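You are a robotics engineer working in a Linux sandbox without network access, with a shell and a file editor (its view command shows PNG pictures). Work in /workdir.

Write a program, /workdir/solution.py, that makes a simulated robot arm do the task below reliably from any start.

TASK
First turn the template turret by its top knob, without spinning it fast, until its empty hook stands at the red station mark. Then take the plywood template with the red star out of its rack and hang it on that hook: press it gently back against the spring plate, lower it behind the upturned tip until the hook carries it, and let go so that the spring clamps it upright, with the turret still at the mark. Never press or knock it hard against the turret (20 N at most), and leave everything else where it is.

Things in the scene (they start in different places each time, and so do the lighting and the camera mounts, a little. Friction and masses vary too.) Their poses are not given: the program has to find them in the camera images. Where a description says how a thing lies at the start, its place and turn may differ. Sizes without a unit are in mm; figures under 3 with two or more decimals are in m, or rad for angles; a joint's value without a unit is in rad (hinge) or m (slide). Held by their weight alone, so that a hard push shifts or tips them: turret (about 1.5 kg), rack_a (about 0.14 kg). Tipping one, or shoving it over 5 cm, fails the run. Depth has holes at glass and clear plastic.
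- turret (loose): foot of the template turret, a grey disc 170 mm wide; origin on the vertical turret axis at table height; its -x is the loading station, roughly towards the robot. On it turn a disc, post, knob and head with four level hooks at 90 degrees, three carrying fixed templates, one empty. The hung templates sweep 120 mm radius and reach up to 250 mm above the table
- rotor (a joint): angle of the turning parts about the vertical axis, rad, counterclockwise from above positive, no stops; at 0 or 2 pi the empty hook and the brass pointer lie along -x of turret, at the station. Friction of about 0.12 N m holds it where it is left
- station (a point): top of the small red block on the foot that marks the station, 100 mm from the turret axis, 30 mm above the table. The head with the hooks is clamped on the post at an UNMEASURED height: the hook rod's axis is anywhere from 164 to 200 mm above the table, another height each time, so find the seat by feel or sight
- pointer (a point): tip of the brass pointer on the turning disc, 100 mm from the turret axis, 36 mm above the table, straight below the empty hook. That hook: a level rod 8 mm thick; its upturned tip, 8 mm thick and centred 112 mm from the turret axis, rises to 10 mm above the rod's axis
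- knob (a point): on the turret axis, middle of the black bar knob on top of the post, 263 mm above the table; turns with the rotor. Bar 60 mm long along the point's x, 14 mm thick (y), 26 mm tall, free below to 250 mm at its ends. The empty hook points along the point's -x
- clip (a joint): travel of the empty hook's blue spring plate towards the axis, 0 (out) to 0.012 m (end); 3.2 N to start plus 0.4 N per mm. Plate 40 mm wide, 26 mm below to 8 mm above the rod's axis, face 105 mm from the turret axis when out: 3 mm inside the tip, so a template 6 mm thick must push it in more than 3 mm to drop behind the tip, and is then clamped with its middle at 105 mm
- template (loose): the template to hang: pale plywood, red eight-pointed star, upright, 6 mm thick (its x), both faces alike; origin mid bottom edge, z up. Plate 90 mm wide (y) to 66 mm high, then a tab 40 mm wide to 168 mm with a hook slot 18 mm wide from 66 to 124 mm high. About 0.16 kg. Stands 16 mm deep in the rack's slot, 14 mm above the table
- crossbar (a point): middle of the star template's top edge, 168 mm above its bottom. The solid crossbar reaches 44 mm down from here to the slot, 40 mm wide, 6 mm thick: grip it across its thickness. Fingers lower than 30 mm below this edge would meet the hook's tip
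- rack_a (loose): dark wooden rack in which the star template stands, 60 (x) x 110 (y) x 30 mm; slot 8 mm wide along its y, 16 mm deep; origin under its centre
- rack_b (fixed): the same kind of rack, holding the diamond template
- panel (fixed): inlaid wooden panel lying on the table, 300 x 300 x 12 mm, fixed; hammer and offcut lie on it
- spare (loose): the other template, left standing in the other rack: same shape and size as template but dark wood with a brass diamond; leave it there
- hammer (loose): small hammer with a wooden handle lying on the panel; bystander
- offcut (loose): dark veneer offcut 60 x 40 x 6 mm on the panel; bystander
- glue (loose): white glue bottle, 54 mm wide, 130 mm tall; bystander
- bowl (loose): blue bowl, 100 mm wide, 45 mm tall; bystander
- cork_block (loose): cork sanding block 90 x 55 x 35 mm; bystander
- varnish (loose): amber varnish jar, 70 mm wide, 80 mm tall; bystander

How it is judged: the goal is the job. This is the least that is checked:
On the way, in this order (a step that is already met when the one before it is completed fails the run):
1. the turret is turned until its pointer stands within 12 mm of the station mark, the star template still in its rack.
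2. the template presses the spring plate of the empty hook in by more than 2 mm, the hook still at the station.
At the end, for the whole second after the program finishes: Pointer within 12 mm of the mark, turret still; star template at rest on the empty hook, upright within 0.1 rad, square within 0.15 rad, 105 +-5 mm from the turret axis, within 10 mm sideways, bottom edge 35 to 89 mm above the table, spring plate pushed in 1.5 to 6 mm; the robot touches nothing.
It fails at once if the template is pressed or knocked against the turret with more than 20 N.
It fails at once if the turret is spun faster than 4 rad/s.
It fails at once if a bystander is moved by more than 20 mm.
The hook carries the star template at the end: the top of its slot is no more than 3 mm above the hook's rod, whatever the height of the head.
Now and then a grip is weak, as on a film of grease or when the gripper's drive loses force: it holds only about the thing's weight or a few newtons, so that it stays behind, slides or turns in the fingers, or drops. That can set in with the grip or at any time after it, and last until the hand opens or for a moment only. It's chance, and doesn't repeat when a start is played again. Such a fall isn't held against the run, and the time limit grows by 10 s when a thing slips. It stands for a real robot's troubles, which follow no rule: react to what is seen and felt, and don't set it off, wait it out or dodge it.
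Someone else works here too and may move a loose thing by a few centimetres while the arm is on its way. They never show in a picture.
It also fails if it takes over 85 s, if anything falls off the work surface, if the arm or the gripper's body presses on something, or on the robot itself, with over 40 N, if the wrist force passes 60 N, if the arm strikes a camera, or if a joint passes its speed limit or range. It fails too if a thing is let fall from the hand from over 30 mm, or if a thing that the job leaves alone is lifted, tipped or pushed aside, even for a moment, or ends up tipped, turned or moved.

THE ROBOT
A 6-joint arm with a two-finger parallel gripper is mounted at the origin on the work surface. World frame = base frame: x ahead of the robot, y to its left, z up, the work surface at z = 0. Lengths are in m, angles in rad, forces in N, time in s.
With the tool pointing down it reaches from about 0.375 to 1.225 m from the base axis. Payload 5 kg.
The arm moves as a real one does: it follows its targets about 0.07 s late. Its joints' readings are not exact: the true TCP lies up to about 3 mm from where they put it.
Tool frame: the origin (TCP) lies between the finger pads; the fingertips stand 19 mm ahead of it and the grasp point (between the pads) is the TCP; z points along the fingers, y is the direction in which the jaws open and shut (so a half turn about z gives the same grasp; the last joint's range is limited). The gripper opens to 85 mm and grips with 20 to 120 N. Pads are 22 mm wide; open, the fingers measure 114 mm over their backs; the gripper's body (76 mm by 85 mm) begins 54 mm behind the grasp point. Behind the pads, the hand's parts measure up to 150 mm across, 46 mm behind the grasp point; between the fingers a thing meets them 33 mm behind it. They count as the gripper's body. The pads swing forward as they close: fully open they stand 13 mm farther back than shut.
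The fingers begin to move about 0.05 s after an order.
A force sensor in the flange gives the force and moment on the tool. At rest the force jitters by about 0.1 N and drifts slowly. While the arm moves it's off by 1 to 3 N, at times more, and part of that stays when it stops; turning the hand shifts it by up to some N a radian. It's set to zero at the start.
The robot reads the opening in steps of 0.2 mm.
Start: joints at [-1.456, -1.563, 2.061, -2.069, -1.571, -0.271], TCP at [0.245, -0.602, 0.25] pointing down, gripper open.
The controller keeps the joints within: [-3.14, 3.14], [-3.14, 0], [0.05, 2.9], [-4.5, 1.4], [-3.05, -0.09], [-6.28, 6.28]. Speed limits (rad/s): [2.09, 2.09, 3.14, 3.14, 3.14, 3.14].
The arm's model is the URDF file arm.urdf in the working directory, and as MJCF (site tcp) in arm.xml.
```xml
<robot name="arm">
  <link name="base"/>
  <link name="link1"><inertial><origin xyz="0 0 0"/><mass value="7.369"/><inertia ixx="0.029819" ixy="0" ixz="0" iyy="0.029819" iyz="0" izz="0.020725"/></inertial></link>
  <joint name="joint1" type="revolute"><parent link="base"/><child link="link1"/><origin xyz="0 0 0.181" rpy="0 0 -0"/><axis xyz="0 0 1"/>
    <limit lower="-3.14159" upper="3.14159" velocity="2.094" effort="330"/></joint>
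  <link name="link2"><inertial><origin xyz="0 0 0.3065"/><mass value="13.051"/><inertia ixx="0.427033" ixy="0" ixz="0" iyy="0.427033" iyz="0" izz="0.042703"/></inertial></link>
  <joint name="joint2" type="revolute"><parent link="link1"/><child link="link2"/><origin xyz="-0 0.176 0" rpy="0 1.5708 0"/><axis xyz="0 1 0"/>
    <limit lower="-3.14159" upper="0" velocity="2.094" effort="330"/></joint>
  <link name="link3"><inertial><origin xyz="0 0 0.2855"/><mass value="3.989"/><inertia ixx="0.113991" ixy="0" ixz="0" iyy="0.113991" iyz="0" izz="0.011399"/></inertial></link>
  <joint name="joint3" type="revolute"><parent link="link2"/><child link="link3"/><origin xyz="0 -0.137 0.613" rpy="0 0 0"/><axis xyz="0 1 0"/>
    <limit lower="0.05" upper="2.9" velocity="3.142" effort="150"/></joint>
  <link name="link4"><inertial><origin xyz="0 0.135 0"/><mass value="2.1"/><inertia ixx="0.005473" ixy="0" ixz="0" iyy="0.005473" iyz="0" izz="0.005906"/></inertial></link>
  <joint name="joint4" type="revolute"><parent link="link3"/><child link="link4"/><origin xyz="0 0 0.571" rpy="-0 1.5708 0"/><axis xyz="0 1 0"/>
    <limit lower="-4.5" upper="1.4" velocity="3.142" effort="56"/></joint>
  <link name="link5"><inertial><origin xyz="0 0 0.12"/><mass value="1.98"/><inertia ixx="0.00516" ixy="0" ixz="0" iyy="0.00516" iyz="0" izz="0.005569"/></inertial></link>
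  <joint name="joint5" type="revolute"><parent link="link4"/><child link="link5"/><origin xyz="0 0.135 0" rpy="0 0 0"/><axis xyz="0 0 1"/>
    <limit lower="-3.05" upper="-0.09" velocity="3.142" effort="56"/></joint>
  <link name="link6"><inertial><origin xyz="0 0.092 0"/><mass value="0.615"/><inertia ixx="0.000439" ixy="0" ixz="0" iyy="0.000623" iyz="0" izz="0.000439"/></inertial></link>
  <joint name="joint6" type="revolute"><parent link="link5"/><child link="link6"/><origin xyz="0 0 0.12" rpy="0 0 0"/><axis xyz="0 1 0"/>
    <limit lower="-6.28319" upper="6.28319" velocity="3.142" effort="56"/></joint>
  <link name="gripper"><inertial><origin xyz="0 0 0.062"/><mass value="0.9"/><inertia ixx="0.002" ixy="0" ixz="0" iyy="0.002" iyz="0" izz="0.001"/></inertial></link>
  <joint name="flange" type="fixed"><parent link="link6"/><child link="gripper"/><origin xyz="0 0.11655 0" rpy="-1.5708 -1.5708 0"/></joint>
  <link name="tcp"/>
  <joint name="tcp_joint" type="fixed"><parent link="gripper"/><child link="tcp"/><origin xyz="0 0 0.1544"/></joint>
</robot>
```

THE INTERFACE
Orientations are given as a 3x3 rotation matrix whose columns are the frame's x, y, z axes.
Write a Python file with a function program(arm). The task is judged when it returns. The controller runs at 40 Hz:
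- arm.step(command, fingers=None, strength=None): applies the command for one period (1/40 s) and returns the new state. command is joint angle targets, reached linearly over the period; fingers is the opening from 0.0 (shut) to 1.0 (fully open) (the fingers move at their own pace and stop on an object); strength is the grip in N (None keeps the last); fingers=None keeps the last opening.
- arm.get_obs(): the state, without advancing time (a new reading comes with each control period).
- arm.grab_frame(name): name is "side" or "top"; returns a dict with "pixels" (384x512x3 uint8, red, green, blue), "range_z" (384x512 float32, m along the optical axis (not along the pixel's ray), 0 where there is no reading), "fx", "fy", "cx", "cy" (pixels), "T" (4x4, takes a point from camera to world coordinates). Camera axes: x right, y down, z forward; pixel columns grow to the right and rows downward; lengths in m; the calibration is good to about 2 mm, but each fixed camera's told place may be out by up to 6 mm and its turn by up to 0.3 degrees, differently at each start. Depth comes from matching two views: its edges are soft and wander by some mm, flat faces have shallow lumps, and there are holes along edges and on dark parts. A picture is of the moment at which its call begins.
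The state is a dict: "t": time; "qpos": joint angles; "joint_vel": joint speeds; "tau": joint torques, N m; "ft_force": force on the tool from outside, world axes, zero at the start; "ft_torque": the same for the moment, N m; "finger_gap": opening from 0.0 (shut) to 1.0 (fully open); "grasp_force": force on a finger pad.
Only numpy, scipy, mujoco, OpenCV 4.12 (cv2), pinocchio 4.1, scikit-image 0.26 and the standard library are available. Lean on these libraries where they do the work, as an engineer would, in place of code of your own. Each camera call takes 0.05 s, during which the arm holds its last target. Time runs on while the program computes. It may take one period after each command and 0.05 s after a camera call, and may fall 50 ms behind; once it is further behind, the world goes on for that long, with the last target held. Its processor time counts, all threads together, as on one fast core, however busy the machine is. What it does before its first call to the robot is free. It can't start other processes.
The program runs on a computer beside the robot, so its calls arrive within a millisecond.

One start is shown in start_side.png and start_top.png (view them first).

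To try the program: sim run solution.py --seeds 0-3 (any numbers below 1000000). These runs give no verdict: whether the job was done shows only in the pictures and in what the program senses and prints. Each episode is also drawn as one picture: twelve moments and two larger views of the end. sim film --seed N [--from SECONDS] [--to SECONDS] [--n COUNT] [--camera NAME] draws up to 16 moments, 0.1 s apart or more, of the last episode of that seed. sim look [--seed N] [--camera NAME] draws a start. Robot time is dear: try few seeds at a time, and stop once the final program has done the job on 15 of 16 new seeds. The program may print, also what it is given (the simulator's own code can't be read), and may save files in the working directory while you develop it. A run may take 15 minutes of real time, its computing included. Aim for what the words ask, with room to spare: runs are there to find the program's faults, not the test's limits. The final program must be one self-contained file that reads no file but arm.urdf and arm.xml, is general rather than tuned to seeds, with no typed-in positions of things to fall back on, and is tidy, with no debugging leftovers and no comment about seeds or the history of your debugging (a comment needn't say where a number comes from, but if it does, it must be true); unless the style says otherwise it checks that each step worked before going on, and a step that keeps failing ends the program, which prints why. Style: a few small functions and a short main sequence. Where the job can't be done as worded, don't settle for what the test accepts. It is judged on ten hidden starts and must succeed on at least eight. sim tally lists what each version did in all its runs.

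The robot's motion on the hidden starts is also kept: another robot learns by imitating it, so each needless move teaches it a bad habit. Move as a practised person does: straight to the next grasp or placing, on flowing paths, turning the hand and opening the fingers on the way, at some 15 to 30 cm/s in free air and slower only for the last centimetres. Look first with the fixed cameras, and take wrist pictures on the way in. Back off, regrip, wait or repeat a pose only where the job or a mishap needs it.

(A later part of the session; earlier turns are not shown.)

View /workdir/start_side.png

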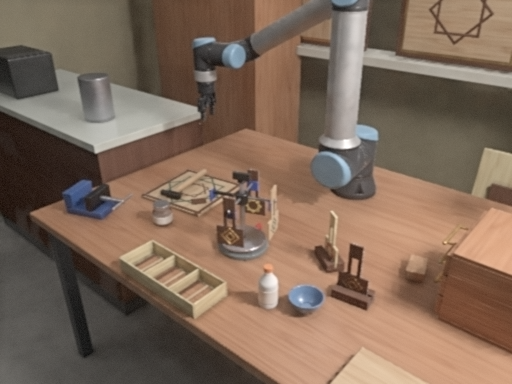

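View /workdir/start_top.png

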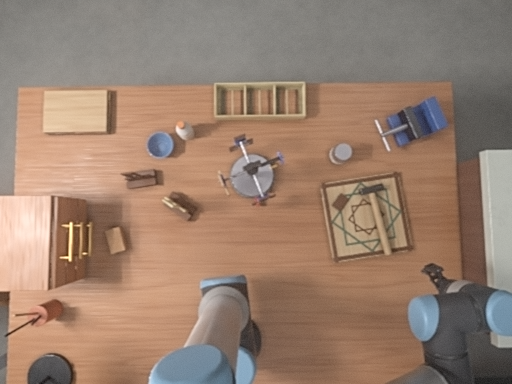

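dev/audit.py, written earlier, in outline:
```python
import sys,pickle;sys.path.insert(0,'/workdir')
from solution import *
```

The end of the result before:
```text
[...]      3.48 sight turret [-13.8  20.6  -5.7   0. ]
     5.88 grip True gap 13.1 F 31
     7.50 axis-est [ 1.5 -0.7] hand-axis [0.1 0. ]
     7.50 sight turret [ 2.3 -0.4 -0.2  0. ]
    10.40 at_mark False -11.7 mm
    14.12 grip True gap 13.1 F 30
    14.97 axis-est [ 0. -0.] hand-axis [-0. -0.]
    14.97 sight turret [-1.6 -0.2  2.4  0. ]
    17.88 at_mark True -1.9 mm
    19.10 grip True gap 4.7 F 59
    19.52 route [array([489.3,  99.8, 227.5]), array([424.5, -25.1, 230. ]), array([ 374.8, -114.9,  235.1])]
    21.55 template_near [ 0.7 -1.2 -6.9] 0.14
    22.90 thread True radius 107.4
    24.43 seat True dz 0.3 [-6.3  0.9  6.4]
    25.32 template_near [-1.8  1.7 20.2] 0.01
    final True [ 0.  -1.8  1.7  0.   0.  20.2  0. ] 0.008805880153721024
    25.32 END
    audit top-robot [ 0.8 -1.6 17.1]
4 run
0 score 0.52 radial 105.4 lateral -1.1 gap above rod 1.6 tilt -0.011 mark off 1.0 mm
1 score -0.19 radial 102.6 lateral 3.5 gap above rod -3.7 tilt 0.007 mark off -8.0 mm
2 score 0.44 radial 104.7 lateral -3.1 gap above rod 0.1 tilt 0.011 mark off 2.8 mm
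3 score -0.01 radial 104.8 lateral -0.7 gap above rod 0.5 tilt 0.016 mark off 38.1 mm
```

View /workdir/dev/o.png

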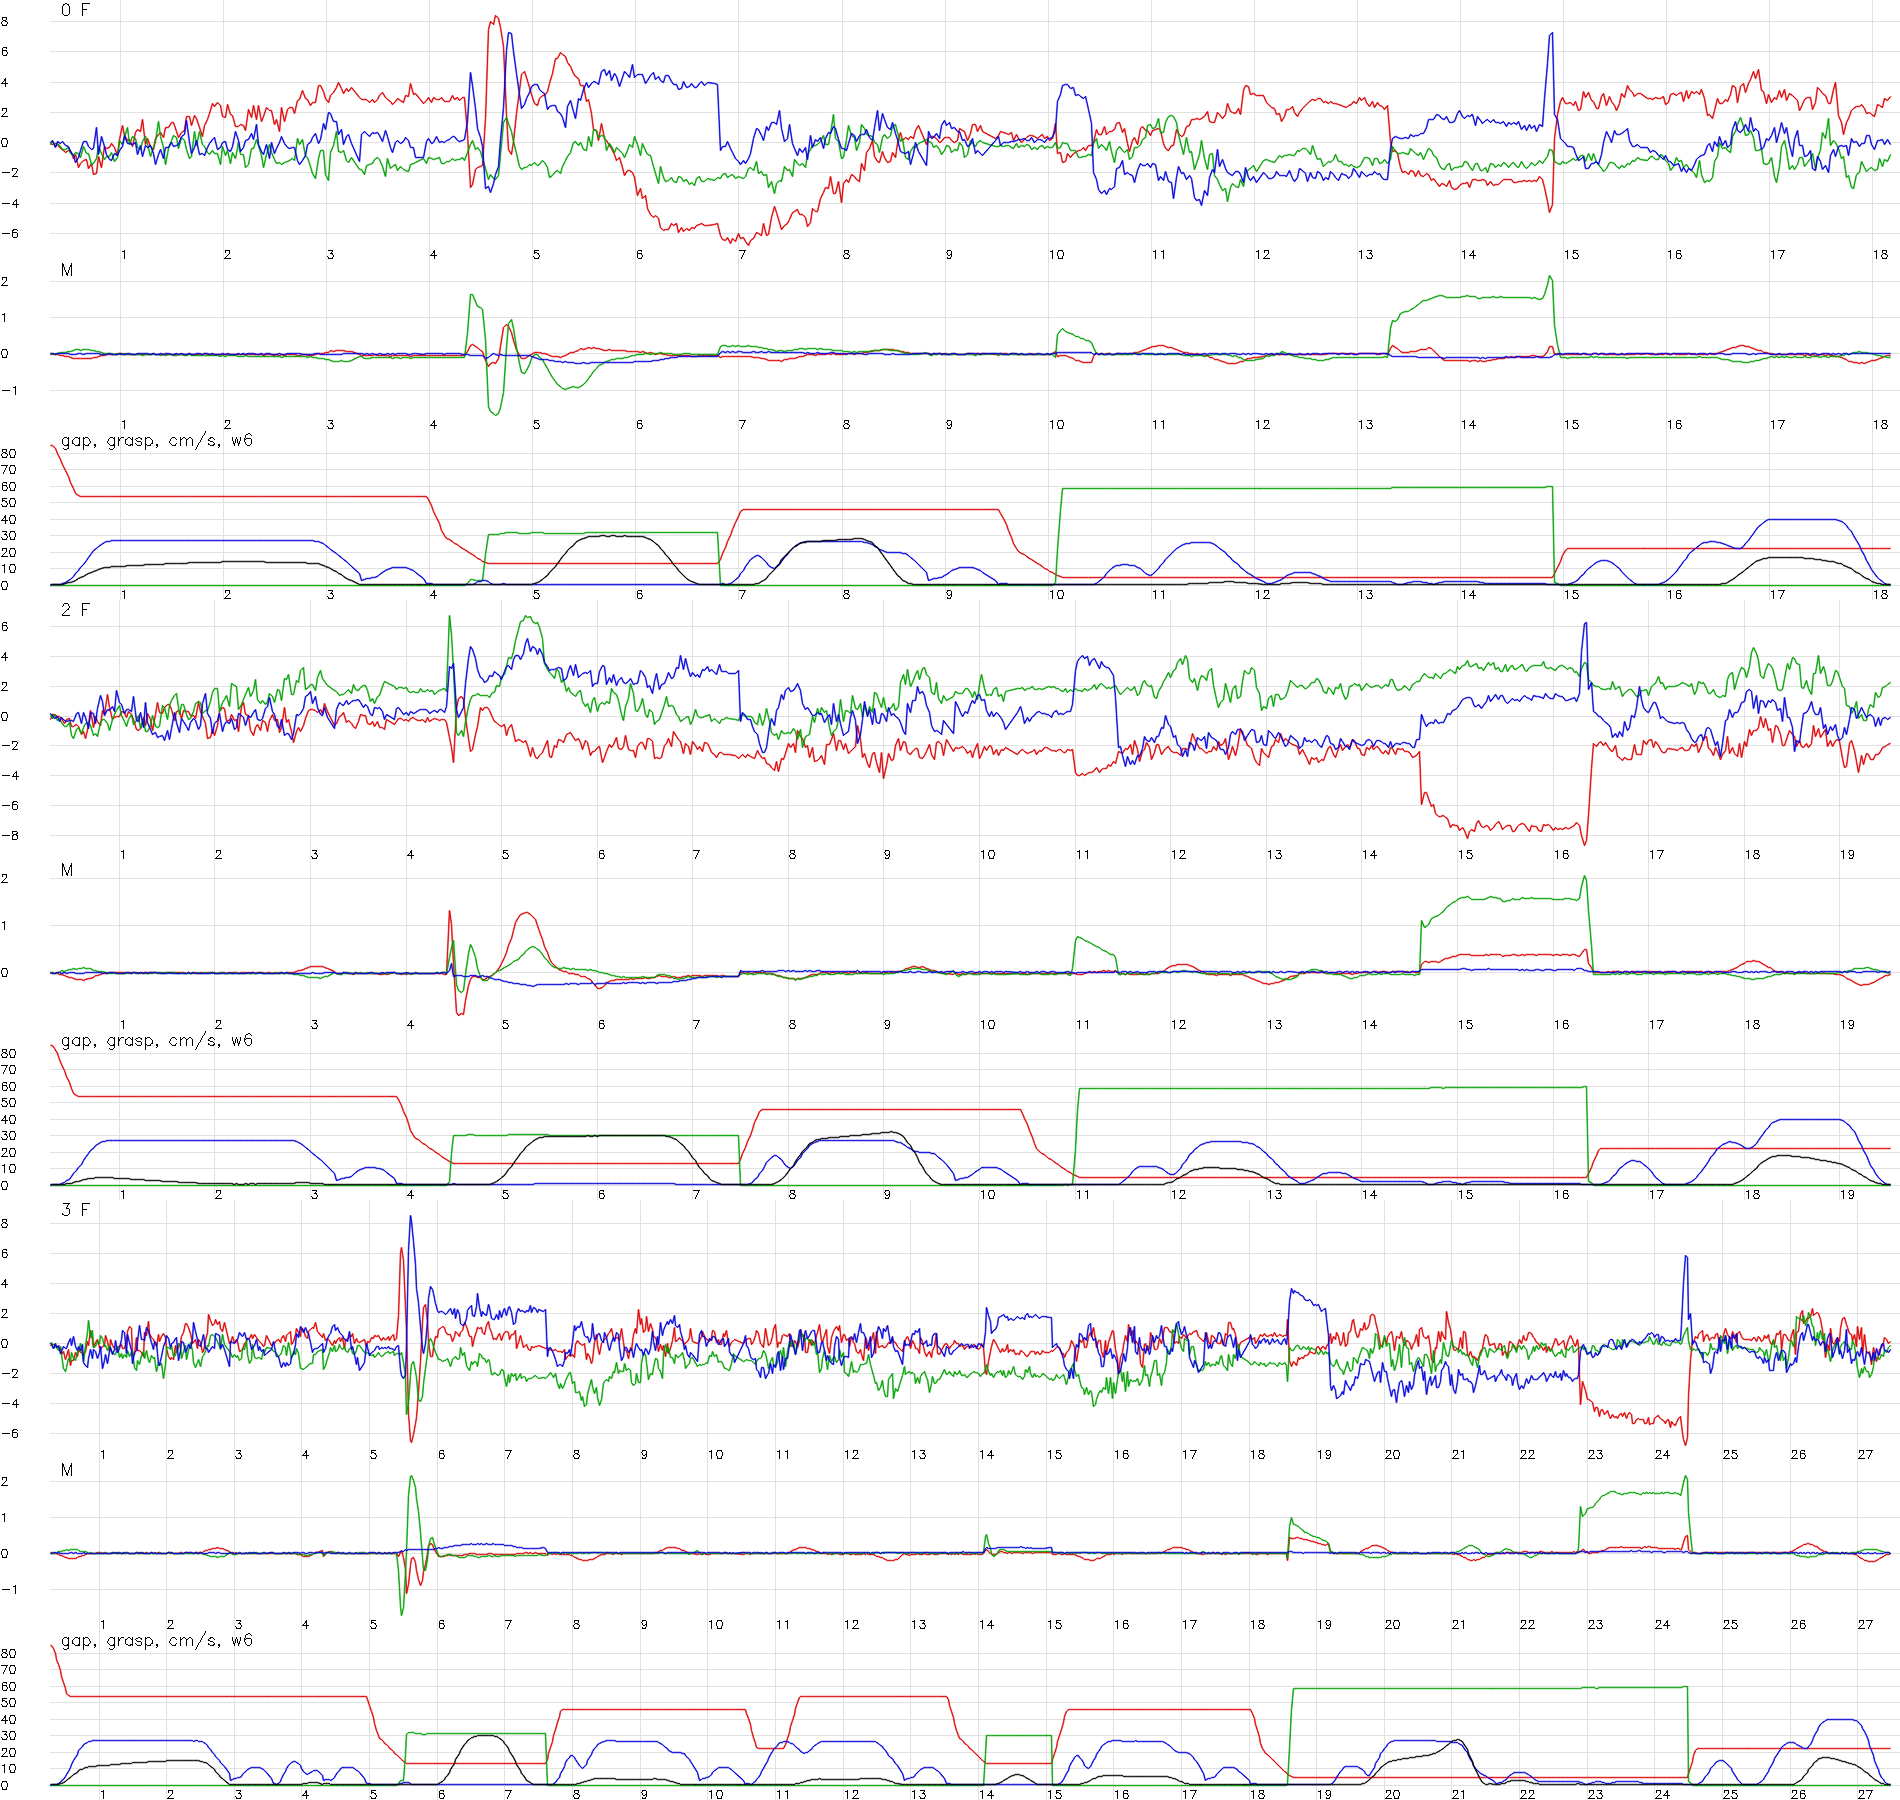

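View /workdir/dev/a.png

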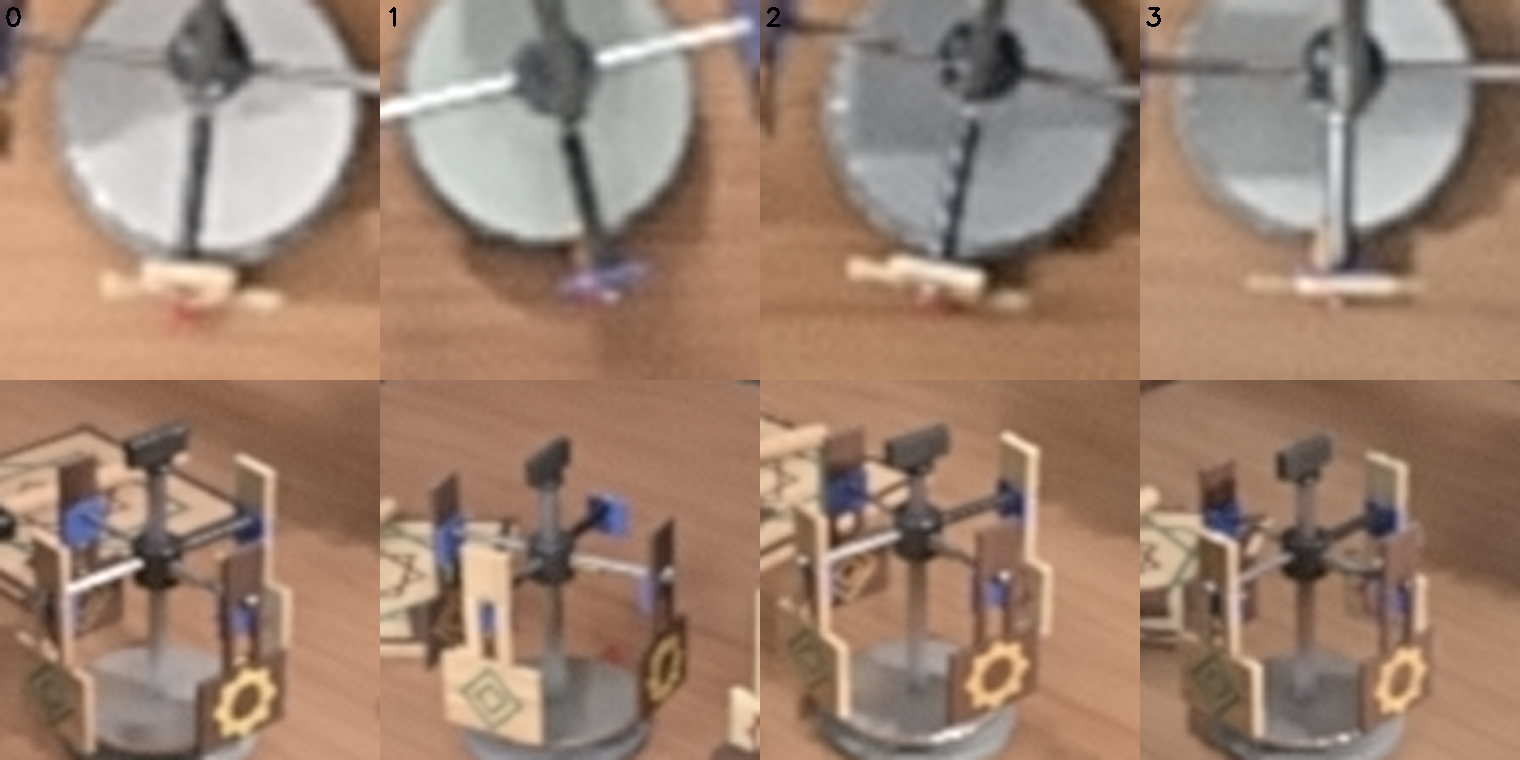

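```bash
cd /workdir; cat > dev/mk.py <<'E'
import sys,pickle;sys.path.insert(0,'dev')
from audit import *
BLOCK=np.array([[r,y,z] for r in np.arange(.087,.115,.003) for y in np.arange(-.0065,.007,.00325) for z in np.arange(.002,.031,.007)])
def mark(view,turret,near):
    bearings=near+np.arange(-.3,.301,.02)
    pts=place(np.c_[BLOCK,0*BLOCK],around(pose_of(turret[:3]),{YAW:bearings}))
    bare=TURRET.exposed(pts.reshape(-1,3),turret,view).reshape(len(bearings),-1)
    uv=view.project(pts)[0];corner=uv.mean((0,1)).astype(int)-20
    red=view.tint['red'][corner[1]:corner[1]+40,corner[0]:corner[0]+40]
    fits=[]
    for p,b in zip(uv,bare):
        m=np.zeros((80,80),np.float32);i=np.round(2*(p[b]-corner)+.5).astype(int);m[i[:,1],i[:,0]]=1
        m=cv2.GaussianBlur(cv2.resize(cv2.morphologyEx(m,cv2.MORPH_CLOSE,np.ones((3,3))),(40,40),interpolation=cv2.INTER_AREA),(0,0),1.3)
        fits.append((m*red).sum()/(np.linalg.norm(m)+.5))
    k=np.argmax(fits);return bearings[k],fits[k],bare[k].mean()
class A:
    def grab_frame(s,n): return s.f[n]
for k in range(12):
    a=A();a.f=pickle.load(open(f'dev/s{k}.pkl','rb'))[0];s=Scene(a);top,side=s.look('top'),s.look();pt,ps=find_turret(top,side);b=find_mark(top,pt)
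    print(k,'%.2f'%b,'top %.2f %.0f %.2f'%mark(top,pt,b),'side %.2f %.0f %.2f'%mark(side,ps,b))
T=[]
for k in '0123':
    R=pickle.load(open(f'dev/r{k}.pkl','rb'));N=R['notes']
    for n,o,f in R['frames'][2:-2]:
        if n!='top':continue
        v=View(f,N['fixes'][n]);p=search(TURRET_FROM_ABOVE,around(N['tu'],{YAW:np.arange(-1.5,1.5,.1)}),[v],TURRET_FREE)[0];p=refine(TURRET_FROM_ABOVE,p,[v],TURRET_FREE)
        print(k,o['t'],'%.2f'%p[YAW],'top %.2f %.0f %.2f'%mark(v,p,p[YAW]));T.append(crop(v,p[:3]+.1*heading(p[YAW])+[0,0,.03],14,280))
cv2.imwrite('dev/o.png',np.hstack(T))
E
python dev/mk.py
```

View /workdir/dev/o.png

```text
0 3.02 top 3.02 60 0.33 side 3.00 332 0.68
1 3.38 top 3.38 260 1.00 side 3.32 61 0.16
2 2.94 top 2.94 131 0.69 side 2.92 7 0.06
3 3.26 top 3.28 21 0.64 side 3.24 0 0.01
4 3.07 top 3.07 155 0.56 side 3.03 186 0.44
5 2.95 top 2.93 101 0.73 side 2.75 10 0.18
6 3.09 top 3.09 173 0.98 side 3.05 312 0.69
7 3.02 top 3.02 335 1.00 side 3.00 411 0.70
8 3.26 top 3.26 57 0.60 side 3.26 163 0.44
9 3.30 top 3.32 228 1.00 side 3.26 118 0.48
10 2.95 top 2.93 97 0.50 side 2.65 0 0.32
11 3.04 top 3.04 18 0.56 side 3.20 1 0.15
0 9.4167 3.02 top 3.04 74 0.77
1 9.3 3.39 top 3.21 10 0.96
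1 16.55 2.17 top 2.47 1 1.00
1 23.775 3.35 top 3.05 6 1.00
2 10.325 2.96 top 3.00 39 0.80
3 10.45 3.27 top 3.17 118 0.87
3 17.925 3.15 top 3.13 3 0.86
```

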